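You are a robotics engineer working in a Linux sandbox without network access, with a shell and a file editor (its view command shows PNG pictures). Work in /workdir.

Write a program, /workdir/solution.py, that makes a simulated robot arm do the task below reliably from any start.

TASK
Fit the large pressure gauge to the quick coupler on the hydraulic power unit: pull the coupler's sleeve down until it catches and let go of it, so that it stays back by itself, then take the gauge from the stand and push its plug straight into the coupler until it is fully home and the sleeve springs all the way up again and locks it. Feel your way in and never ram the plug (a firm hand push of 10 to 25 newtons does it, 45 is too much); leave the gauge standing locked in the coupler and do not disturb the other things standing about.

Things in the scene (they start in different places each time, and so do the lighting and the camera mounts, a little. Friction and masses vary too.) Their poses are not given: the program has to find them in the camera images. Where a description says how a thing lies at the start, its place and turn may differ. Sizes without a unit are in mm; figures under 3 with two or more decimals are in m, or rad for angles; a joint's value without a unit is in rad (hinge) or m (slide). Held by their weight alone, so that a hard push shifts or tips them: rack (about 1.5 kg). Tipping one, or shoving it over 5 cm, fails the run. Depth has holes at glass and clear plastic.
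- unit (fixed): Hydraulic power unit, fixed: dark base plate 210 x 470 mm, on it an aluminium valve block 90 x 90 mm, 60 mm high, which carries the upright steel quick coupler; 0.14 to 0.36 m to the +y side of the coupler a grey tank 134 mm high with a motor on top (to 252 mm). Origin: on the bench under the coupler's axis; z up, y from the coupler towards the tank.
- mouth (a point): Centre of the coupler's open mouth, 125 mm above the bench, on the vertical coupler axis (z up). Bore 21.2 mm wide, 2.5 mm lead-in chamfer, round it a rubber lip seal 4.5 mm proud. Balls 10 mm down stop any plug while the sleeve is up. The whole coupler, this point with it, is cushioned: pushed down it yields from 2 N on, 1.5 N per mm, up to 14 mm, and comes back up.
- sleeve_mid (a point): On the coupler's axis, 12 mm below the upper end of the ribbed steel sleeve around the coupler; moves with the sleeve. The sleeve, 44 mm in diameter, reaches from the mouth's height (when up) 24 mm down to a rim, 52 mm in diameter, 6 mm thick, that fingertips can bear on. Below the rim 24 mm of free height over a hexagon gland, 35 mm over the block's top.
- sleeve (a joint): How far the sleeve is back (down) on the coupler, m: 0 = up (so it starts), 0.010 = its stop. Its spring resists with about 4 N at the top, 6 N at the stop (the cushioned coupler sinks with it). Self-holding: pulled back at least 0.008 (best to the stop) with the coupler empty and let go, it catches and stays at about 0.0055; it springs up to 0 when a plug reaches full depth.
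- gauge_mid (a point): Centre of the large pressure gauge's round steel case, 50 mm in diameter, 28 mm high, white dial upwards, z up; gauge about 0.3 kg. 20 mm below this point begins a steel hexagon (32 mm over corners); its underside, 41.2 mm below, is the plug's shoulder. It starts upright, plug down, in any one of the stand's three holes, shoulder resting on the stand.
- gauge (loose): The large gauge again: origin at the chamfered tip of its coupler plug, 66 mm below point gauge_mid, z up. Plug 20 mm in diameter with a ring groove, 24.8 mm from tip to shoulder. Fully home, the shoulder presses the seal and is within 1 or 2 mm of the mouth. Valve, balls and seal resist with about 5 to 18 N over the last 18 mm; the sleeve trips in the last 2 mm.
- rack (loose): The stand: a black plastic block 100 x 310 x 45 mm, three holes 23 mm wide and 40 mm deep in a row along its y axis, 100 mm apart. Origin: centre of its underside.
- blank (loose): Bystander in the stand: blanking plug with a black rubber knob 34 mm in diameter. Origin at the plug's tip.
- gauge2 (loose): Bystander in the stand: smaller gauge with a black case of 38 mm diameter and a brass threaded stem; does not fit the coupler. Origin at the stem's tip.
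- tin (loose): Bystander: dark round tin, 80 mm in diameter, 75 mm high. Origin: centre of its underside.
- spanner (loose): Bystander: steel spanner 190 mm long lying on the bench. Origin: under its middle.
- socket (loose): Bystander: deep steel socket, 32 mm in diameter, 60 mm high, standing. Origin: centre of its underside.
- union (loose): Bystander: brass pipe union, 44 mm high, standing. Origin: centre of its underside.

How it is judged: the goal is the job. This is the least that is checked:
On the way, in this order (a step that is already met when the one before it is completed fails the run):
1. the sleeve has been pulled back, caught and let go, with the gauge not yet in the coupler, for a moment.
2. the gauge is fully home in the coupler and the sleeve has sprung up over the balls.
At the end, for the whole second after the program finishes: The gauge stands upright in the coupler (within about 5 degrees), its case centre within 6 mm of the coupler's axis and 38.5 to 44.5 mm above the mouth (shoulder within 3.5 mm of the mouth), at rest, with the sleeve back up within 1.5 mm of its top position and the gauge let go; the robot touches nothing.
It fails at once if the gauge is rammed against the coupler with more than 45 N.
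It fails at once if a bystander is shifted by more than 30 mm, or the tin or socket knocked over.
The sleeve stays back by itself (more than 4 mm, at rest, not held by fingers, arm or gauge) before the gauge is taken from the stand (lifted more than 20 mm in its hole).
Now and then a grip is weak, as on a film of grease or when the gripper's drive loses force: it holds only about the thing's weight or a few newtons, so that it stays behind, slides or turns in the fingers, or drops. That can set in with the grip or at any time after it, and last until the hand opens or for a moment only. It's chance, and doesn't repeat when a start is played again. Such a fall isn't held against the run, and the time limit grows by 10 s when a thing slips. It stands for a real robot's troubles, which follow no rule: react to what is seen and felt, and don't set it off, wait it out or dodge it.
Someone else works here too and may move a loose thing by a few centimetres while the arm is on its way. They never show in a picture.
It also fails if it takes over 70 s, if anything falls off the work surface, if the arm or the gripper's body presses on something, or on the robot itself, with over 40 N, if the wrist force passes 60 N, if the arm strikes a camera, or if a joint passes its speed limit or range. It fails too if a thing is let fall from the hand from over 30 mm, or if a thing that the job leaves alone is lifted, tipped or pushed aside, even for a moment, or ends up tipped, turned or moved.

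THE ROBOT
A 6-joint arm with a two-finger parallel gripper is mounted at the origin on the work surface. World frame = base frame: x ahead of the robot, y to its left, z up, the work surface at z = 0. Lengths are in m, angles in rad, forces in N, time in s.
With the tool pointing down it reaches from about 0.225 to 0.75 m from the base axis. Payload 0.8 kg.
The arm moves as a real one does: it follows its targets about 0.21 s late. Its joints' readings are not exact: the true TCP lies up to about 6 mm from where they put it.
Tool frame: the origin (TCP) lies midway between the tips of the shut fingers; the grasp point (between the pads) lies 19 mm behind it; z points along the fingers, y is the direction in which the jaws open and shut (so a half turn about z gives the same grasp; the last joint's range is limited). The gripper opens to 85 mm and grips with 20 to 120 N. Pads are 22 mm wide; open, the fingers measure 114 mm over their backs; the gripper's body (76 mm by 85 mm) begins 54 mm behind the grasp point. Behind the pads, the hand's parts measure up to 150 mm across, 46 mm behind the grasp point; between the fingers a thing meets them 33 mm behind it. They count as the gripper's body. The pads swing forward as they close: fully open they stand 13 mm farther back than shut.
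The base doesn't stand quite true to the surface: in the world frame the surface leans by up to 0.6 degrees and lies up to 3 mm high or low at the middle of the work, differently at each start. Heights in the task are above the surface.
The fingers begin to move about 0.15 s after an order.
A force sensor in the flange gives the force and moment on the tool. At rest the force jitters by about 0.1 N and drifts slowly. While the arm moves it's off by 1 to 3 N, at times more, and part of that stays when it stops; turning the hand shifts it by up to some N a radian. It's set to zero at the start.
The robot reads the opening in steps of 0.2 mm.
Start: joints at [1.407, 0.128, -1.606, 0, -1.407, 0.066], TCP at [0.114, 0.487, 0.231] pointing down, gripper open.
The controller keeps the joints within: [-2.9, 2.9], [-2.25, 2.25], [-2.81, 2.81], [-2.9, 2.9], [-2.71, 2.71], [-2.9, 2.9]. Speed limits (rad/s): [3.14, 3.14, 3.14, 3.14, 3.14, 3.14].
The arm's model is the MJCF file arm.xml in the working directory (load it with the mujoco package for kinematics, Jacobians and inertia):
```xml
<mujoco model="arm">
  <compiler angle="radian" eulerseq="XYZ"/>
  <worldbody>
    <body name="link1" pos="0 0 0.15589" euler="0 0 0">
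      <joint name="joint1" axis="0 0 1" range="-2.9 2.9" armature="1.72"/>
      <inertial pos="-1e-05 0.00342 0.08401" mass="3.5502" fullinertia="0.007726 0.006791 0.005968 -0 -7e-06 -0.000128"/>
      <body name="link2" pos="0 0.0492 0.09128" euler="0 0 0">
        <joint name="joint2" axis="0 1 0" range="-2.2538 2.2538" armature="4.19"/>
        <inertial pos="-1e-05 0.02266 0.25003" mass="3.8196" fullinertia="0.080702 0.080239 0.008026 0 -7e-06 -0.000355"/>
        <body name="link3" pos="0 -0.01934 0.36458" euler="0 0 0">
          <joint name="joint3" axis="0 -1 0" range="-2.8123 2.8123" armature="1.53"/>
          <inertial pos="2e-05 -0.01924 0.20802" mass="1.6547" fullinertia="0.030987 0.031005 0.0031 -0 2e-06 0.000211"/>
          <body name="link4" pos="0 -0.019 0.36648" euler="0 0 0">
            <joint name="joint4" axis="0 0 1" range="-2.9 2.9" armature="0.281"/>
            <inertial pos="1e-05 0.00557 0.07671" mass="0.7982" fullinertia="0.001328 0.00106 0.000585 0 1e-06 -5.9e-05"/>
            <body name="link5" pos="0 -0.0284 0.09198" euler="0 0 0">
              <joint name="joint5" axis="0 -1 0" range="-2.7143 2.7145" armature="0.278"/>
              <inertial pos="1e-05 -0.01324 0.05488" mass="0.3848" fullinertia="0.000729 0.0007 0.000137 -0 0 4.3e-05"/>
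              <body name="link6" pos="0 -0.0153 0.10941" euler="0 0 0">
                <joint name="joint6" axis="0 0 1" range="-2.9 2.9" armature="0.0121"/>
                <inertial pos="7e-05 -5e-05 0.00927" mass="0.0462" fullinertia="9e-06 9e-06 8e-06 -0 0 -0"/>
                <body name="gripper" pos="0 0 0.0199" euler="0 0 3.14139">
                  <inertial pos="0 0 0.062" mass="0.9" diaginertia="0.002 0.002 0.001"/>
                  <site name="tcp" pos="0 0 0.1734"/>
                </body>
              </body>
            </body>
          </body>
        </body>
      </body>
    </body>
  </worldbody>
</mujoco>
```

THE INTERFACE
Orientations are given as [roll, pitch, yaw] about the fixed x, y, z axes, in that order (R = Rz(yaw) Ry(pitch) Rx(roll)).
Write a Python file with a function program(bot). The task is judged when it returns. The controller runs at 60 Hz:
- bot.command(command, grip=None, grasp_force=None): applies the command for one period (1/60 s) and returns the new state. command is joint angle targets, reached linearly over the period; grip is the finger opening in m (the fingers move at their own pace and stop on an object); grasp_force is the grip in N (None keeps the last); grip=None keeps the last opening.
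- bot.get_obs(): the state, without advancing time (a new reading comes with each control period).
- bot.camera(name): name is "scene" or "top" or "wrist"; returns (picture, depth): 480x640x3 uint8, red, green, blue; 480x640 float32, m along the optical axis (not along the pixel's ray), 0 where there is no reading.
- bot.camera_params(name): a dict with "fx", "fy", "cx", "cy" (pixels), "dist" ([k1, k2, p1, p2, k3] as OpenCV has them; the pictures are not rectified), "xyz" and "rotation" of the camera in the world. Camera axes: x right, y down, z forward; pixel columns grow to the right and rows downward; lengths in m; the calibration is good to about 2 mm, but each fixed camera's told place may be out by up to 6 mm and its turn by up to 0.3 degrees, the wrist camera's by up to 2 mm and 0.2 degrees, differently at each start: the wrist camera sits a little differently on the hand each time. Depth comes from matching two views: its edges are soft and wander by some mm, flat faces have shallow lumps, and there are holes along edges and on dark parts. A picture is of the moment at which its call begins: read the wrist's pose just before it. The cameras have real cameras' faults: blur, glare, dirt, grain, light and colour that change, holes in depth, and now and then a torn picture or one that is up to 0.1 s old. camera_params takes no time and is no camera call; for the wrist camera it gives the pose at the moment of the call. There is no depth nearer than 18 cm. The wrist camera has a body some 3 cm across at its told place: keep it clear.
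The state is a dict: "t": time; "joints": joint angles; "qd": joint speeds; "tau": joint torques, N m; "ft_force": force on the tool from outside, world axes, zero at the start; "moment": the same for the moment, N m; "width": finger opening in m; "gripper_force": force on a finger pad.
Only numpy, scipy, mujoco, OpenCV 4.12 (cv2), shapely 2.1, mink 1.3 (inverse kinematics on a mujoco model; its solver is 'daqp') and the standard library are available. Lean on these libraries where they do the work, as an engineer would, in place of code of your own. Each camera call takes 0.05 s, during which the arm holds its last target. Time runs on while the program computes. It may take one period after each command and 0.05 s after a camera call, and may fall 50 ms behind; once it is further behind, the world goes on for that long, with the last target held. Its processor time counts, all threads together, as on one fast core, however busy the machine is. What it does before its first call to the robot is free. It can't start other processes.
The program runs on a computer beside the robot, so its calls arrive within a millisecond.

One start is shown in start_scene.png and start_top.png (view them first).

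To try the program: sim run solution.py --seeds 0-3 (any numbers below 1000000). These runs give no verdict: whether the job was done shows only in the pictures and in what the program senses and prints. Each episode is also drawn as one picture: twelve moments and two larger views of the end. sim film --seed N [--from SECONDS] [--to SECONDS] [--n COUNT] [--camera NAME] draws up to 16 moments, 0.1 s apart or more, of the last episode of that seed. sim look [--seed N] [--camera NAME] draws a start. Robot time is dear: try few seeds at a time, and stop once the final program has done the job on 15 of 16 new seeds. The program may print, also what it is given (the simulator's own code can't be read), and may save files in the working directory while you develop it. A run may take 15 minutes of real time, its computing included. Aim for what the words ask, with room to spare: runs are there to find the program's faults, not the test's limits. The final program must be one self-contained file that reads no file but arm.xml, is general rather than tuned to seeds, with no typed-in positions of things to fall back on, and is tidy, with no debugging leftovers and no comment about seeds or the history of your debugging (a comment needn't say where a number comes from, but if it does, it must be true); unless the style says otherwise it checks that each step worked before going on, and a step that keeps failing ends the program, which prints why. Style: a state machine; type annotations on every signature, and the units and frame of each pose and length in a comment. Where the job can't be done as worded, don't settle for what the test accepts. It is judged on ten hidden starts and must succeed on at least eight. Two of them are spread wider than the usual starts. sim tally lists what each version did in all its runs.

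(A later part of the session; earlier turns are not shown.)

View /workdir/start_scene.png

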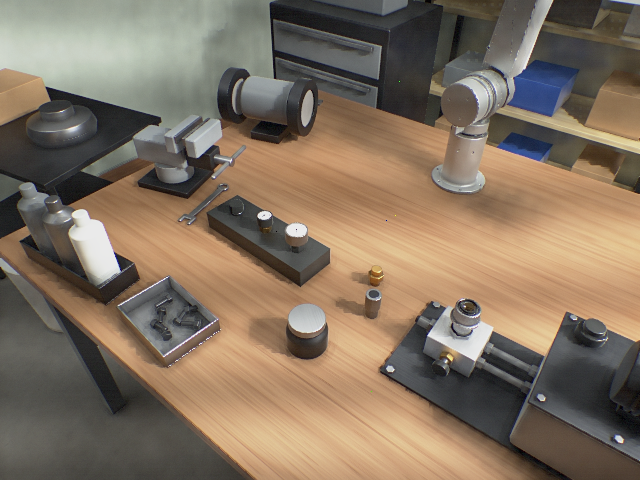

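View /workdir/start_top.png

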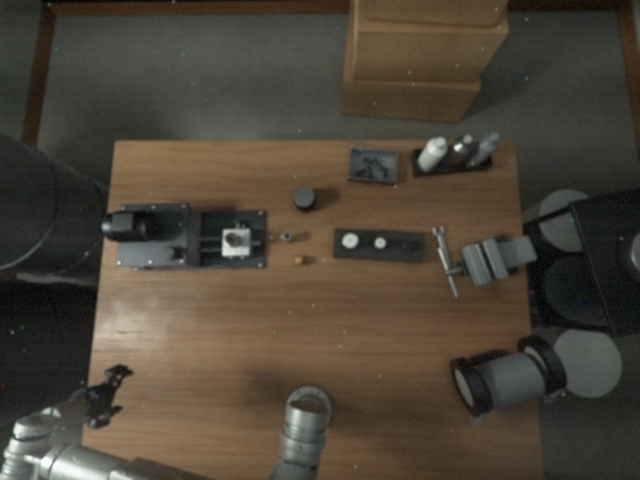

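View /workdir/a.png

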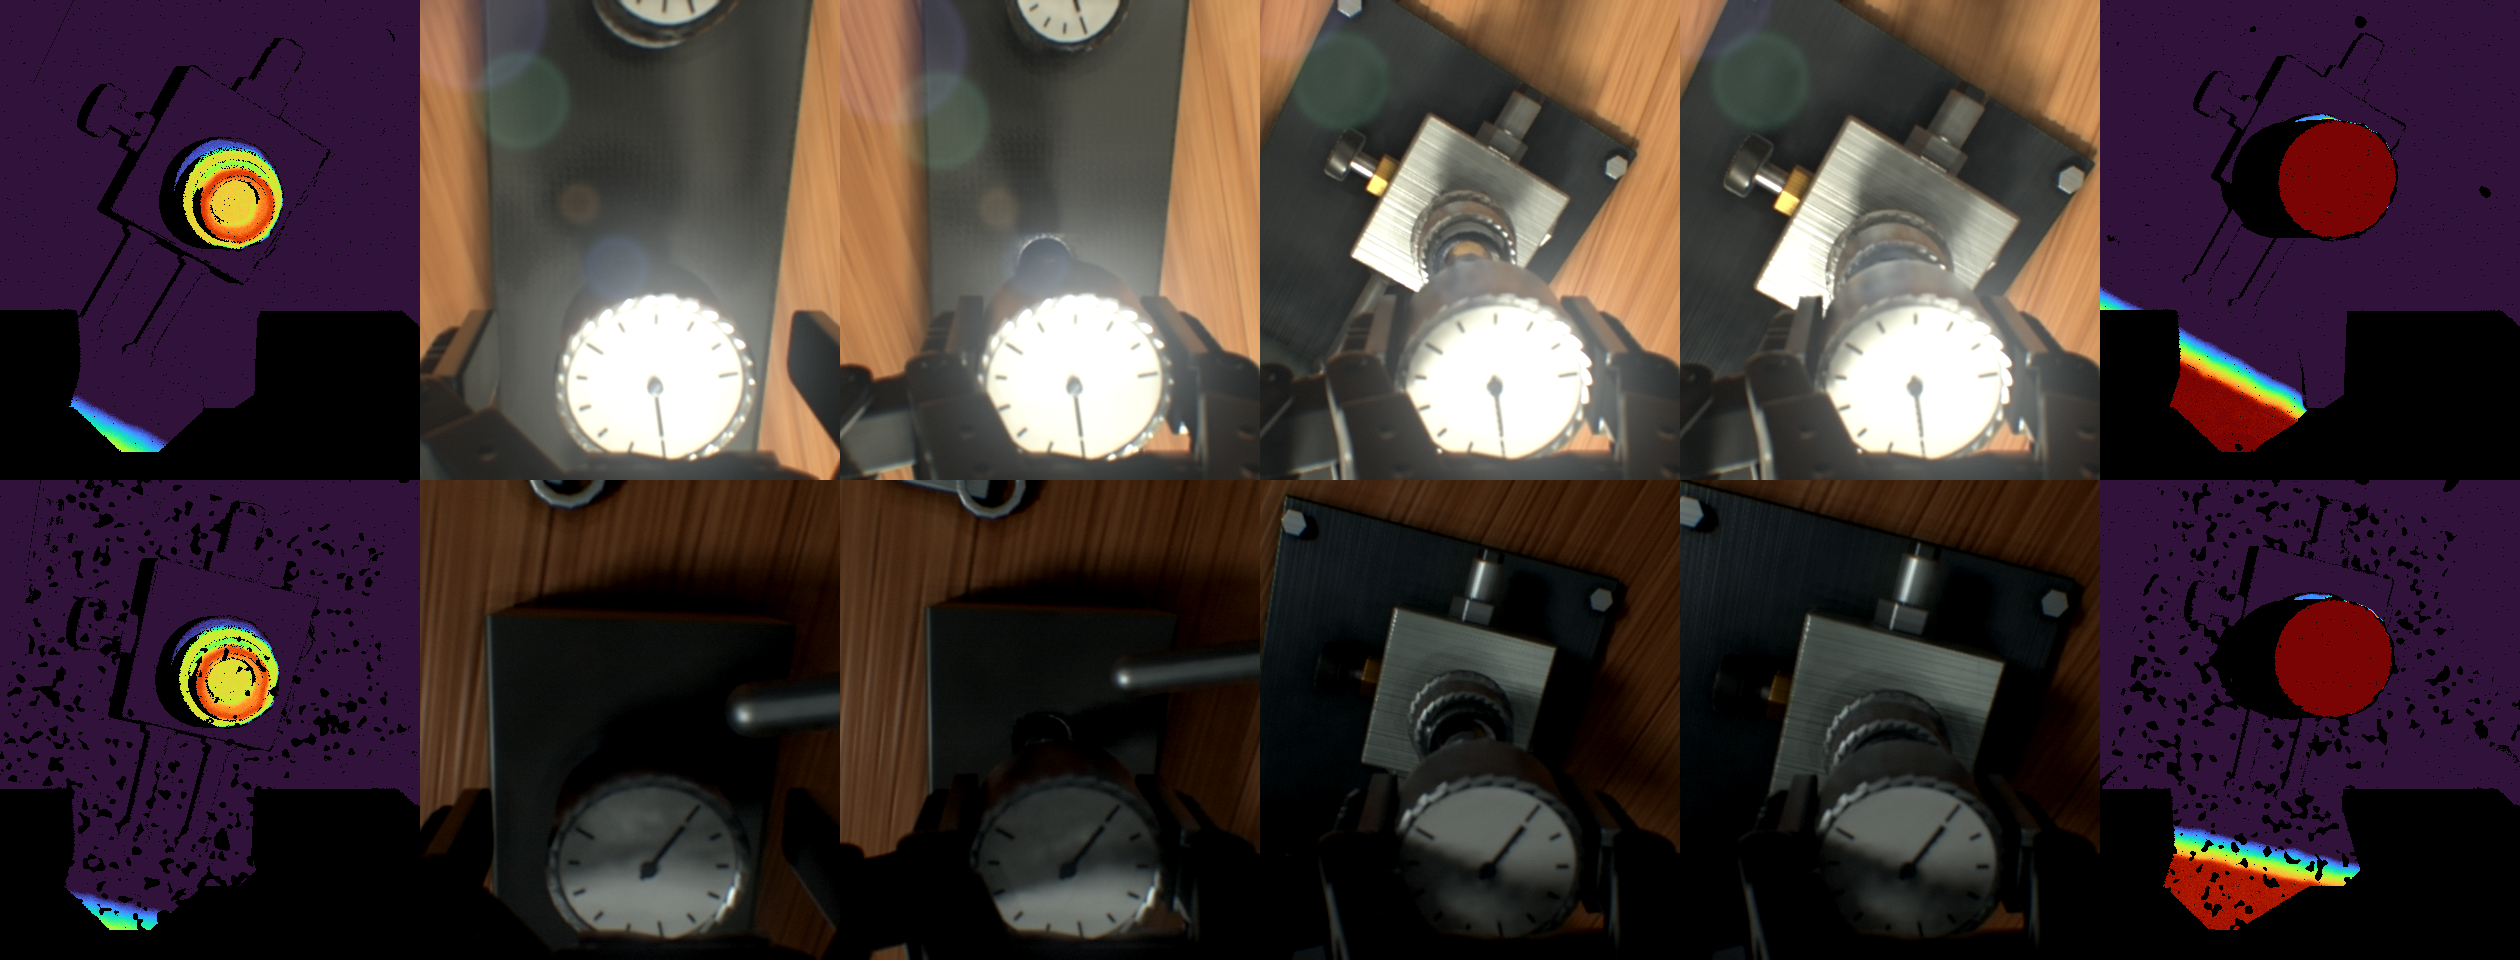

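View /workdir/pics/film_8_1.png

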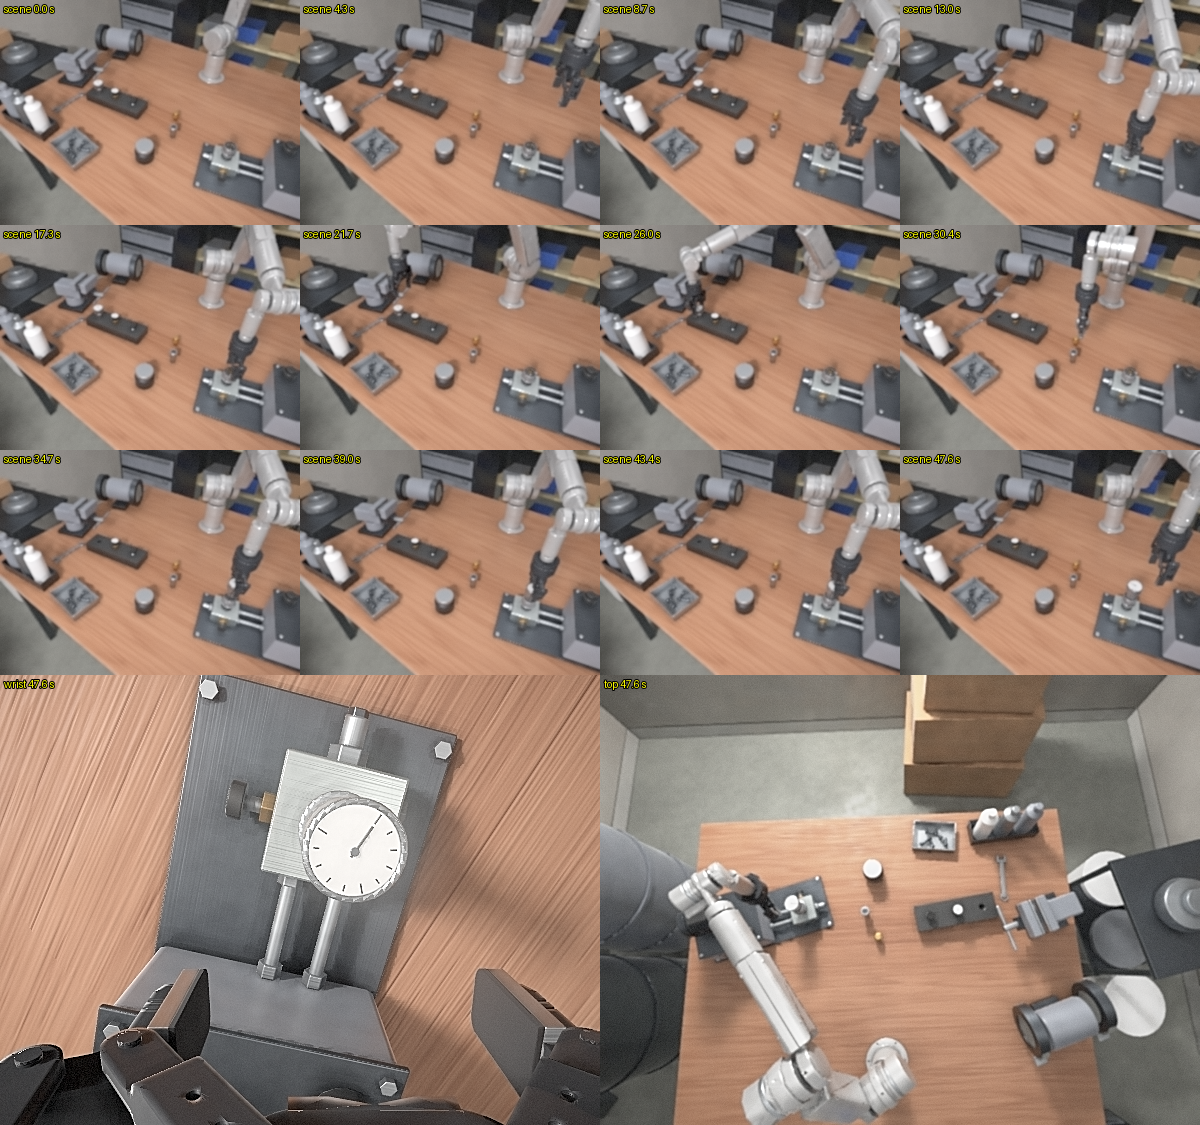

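```bash
cd /workdir; (cat base.py; sed -n '3p;5,13p' v2.py) > probe3.py; cat >> probe3.py <<'E'
def program(bot):
    d={}
    for n in ("scene","top"):
        p=bot.camera_params(n); d[n]=(bot.camera(n),p)
    u,r,hs,top,H=coarse(d)
    a=Arm(bot);a.move([*a.p[:2],.32]);shots=[]
    def shot(tag,n='wrist'):
        p=bot.camera_params(n);im=bot.camera(n);shots.append((tag,im,p,a.fk(a.o['joints']),a.o));return cloud(im[1],p).reshape(-1,3)
    def look(tag,c,z,yaw,r,off=.025):
        a.move([c[0]-off*np.cos(yaw)-.012*np.sin(yaw),c[1]-off*np.sin(yaw)+.012*np.cos(yaw),z],yaw);a.wait(.5)
        x=disc(shot(tag),np.array(c[:2]),r)[0];print(tag,np.round(x*1e3,2));return x[:3]
    c=np.array(u[1:3]);g=hs[int(np.argmax(top))];y2=r[3]-np.pi/2
    a.move([.45,0.1,.32],0,v=.5)
    g=look('g',g,.2,y2,.025);g=look('g',g,.165,y2,.025)
    a.move(g+[0,0,.02]);a.move(g+[0,0,-.039],v=.1);a.wait(.3);a.gf=80;a.g=.03;a.wait(.8)
    a.move([*g[:2],.2]);p0=a.p.copy();p1=np.array([*c,.2]);pm=(p0+p1)/2;pm[0]=.3
    n=150;k0=np.random.uniform(.3,.7);print('drop',k0)
    for i in range(1,n+1):
        t=i/n;k=t**3*(10-15*t+6*t*t);a.step((1-k)**2*p0+2*k*(1-k)*pm+k*k*p1)
        if k>k0:a.g=.085
    a.wait(1.5);shot('s','scene');shot('t','top')
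    d.update(shots=shots,log=a.log,c=c,g=g)
    pickle.dump(d,open(f"/workdir/data/d_{c[0]:.2f}_{c[1]:.2f}.pkl","wb"))
E
sim run probe3.py --seeds 4-7
```

```text
seed 4: ran (15.59 s, 1.71 s of it while the program computed)
  peaks (forces smoothed over 0.04 s; joint_speed as a share of its limit): {'wrist_N': 6.61, 'joint_speed': 0.46}
  printed:
    g [ 5.2564e+02 -2.6464e+02  1.0526e+02  2.4690e+01  2.7000e-01]
    g [ 5.2517e+02 -2.6444e+02  1.0517e+02  2.4880e+01  2.3000e-01]
    drop 0.6601305581369474
seed 5: ran (16.1 s, 1.73 s of it while the program computed)
  peaks (forces smoothed over 0.04 s; joint_speed as a share of its limit): {'wrist_N': 5.99, 'joint_speed': 0.46}
  printed:
    g [ 3.978e+02 -3.758e+02  9.844e+01  2.476e+01  2.700e-01]
    g [ 3.9757e+02 -3.7553e+02  9.8460e+01  2.4910e+01  3.2000e-01]
    drop 0.5383469680255742
seed 6: ran (15.73 s, 1.87 s of it while the program computed)
  peaks (forces smoothed over 0.04 s; joint_speed as a share of its limit): {'wrist_N': 6.23, 'joint_speed': 0.46}
  printed:
    g [ 4.6746e+02 -2.7888e+02  1.0694e+02  2.4660e+01  2.8000e-01]
    g [ 4.6707e+02 -2.7847e+02  1.0698e+02  2.4870e+01  2.9000e-01]
    drop 0.4443619948037546
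seed 7: ran (15.23 s, 1.63 s of it while the program computed)
  peaks (forces smoothed over 0.04 s; joint_speed as a share of its limit): {'wrist_N': 7.2, 'joint_speed': 0.46}
  printed:
    g [ 5.5184e+02 -2.0770e+02  1.0531e+02  2.4550e+01  3.4000e-01]
    g [ 5.5165e+02 -2.0780e+02  1.0519e+02  2.4830e+01  3.1000e-01]
    drop 0.6207672963435455
seed 4 drawn, picture: /workdir/pics/film_12_4.png
seed 5 drawn, picture: /workdir/pics/film_12_5.png
seed 6 drawn, picture: /workdir/pics/film_12_6.png
seed 7 drawn, picture: /workdir/pics/film_12_7.png
4 run
```

```bash
cd /workdir; python -c "
import cv2,numpy as np
im=[cv2.imread(f'pics/film_12_{i}.png') for i in range(4,8)]
cv2.imwrite('a.png',np.vstack([np.hstack([i[450:] for i in im[:2]]),np.hstack([i[450:] for i in im[2:]])]))"
```

View /workdir/a.png

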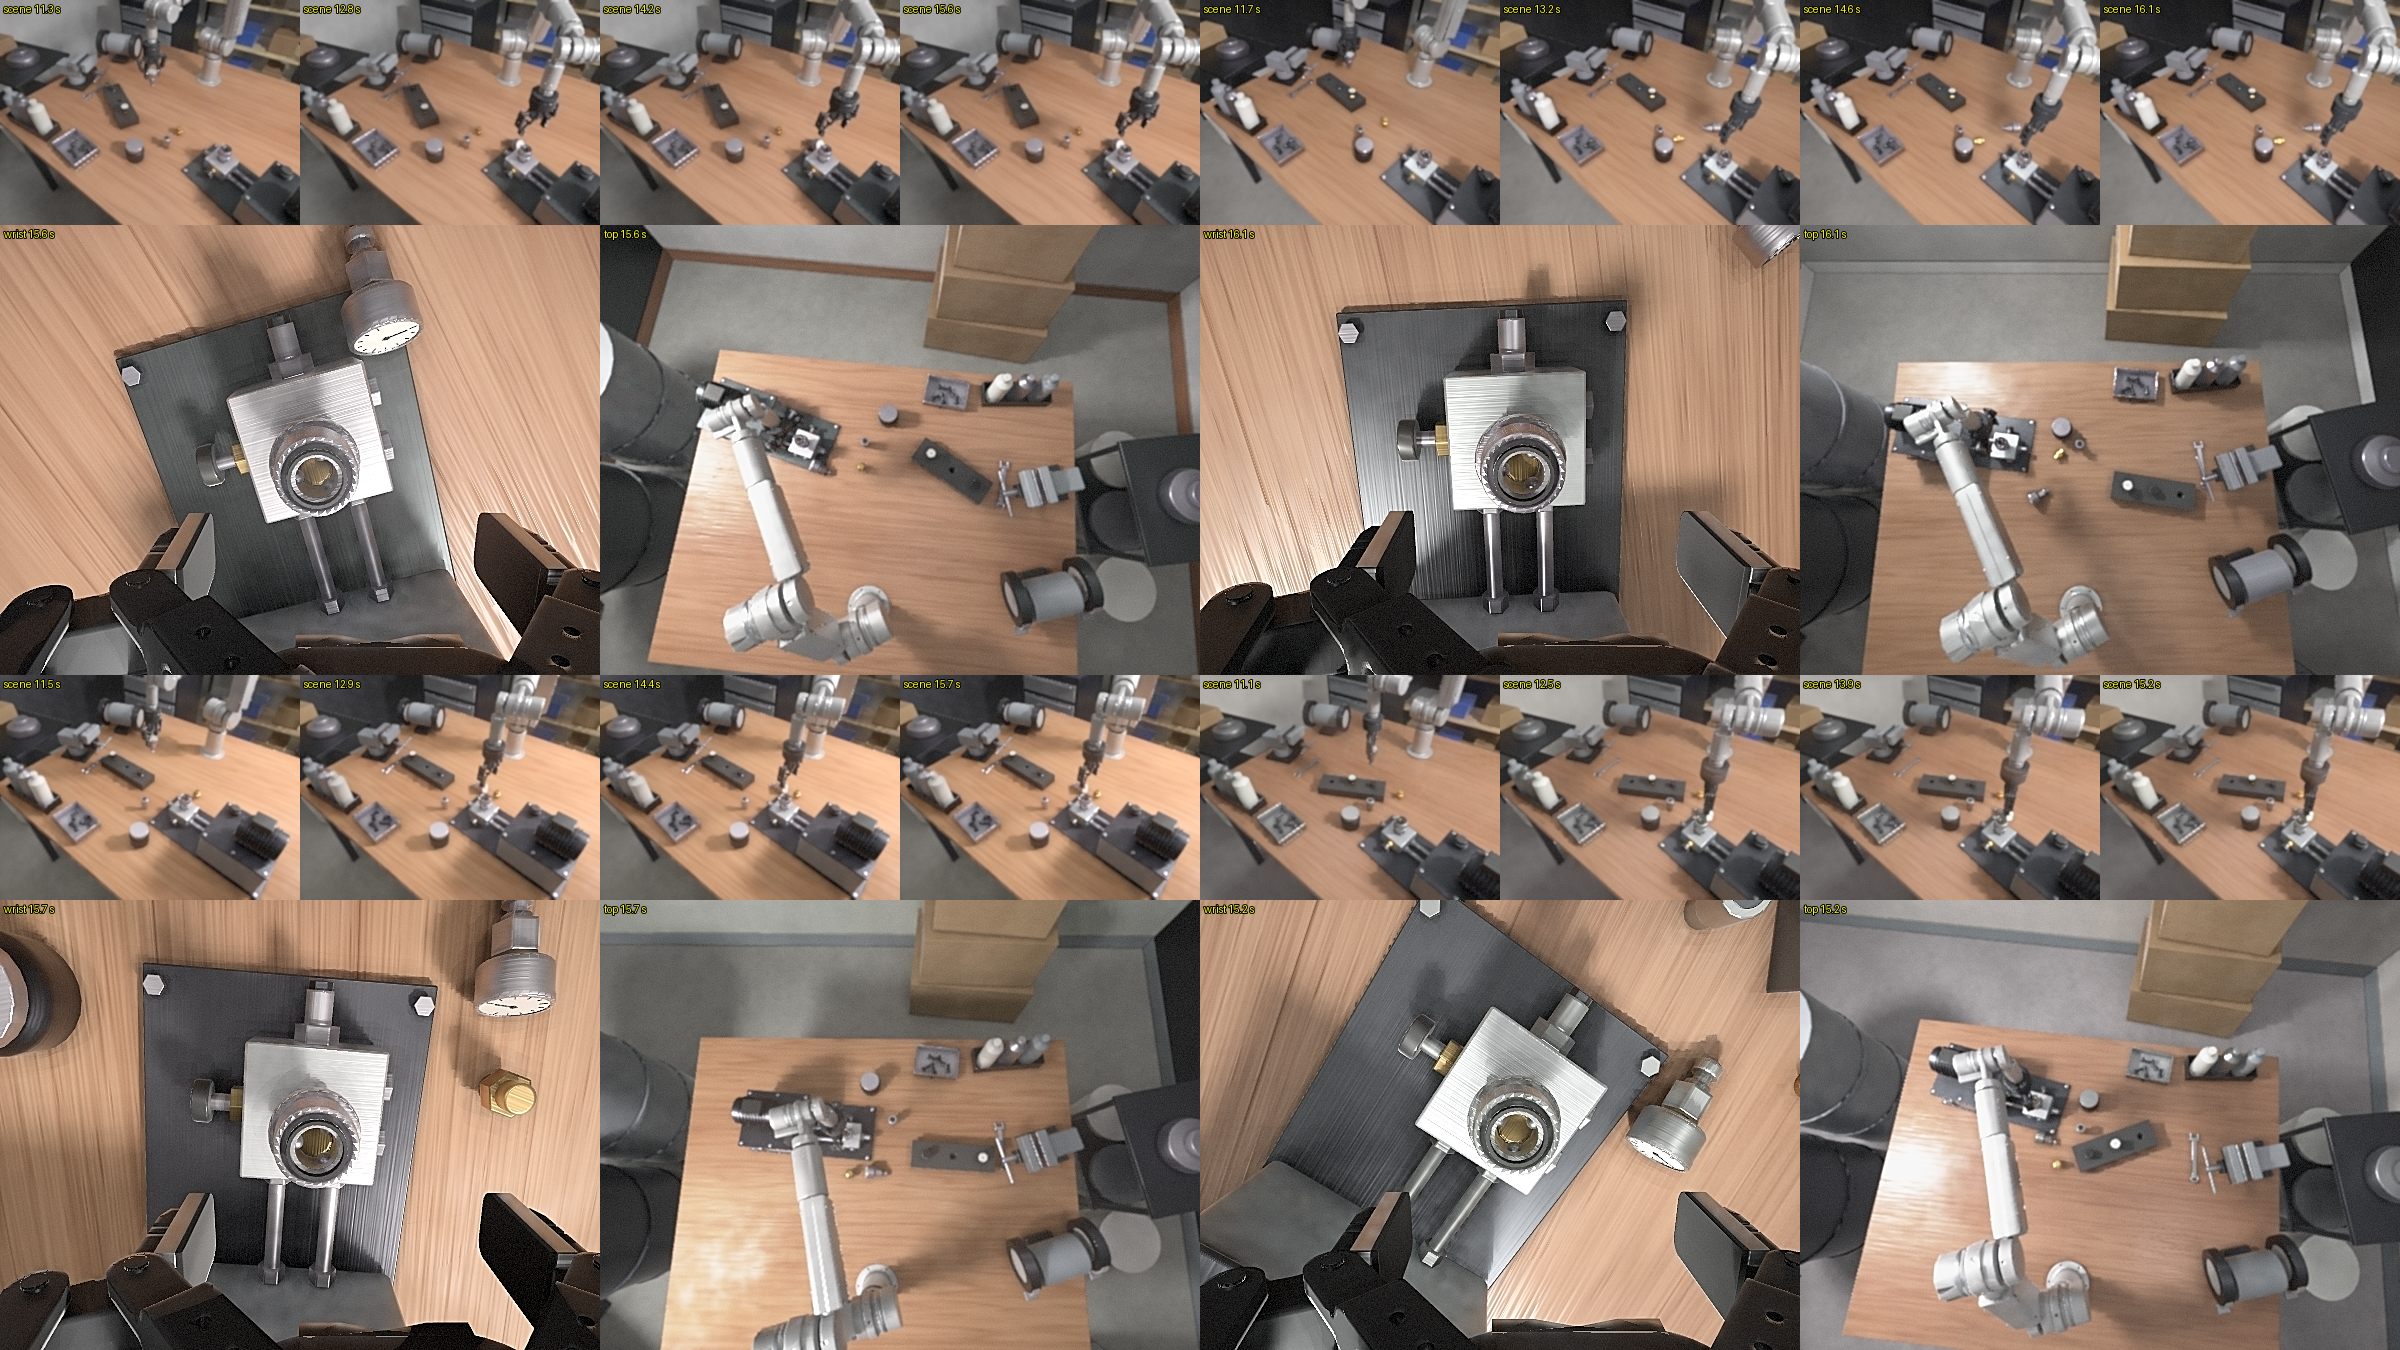

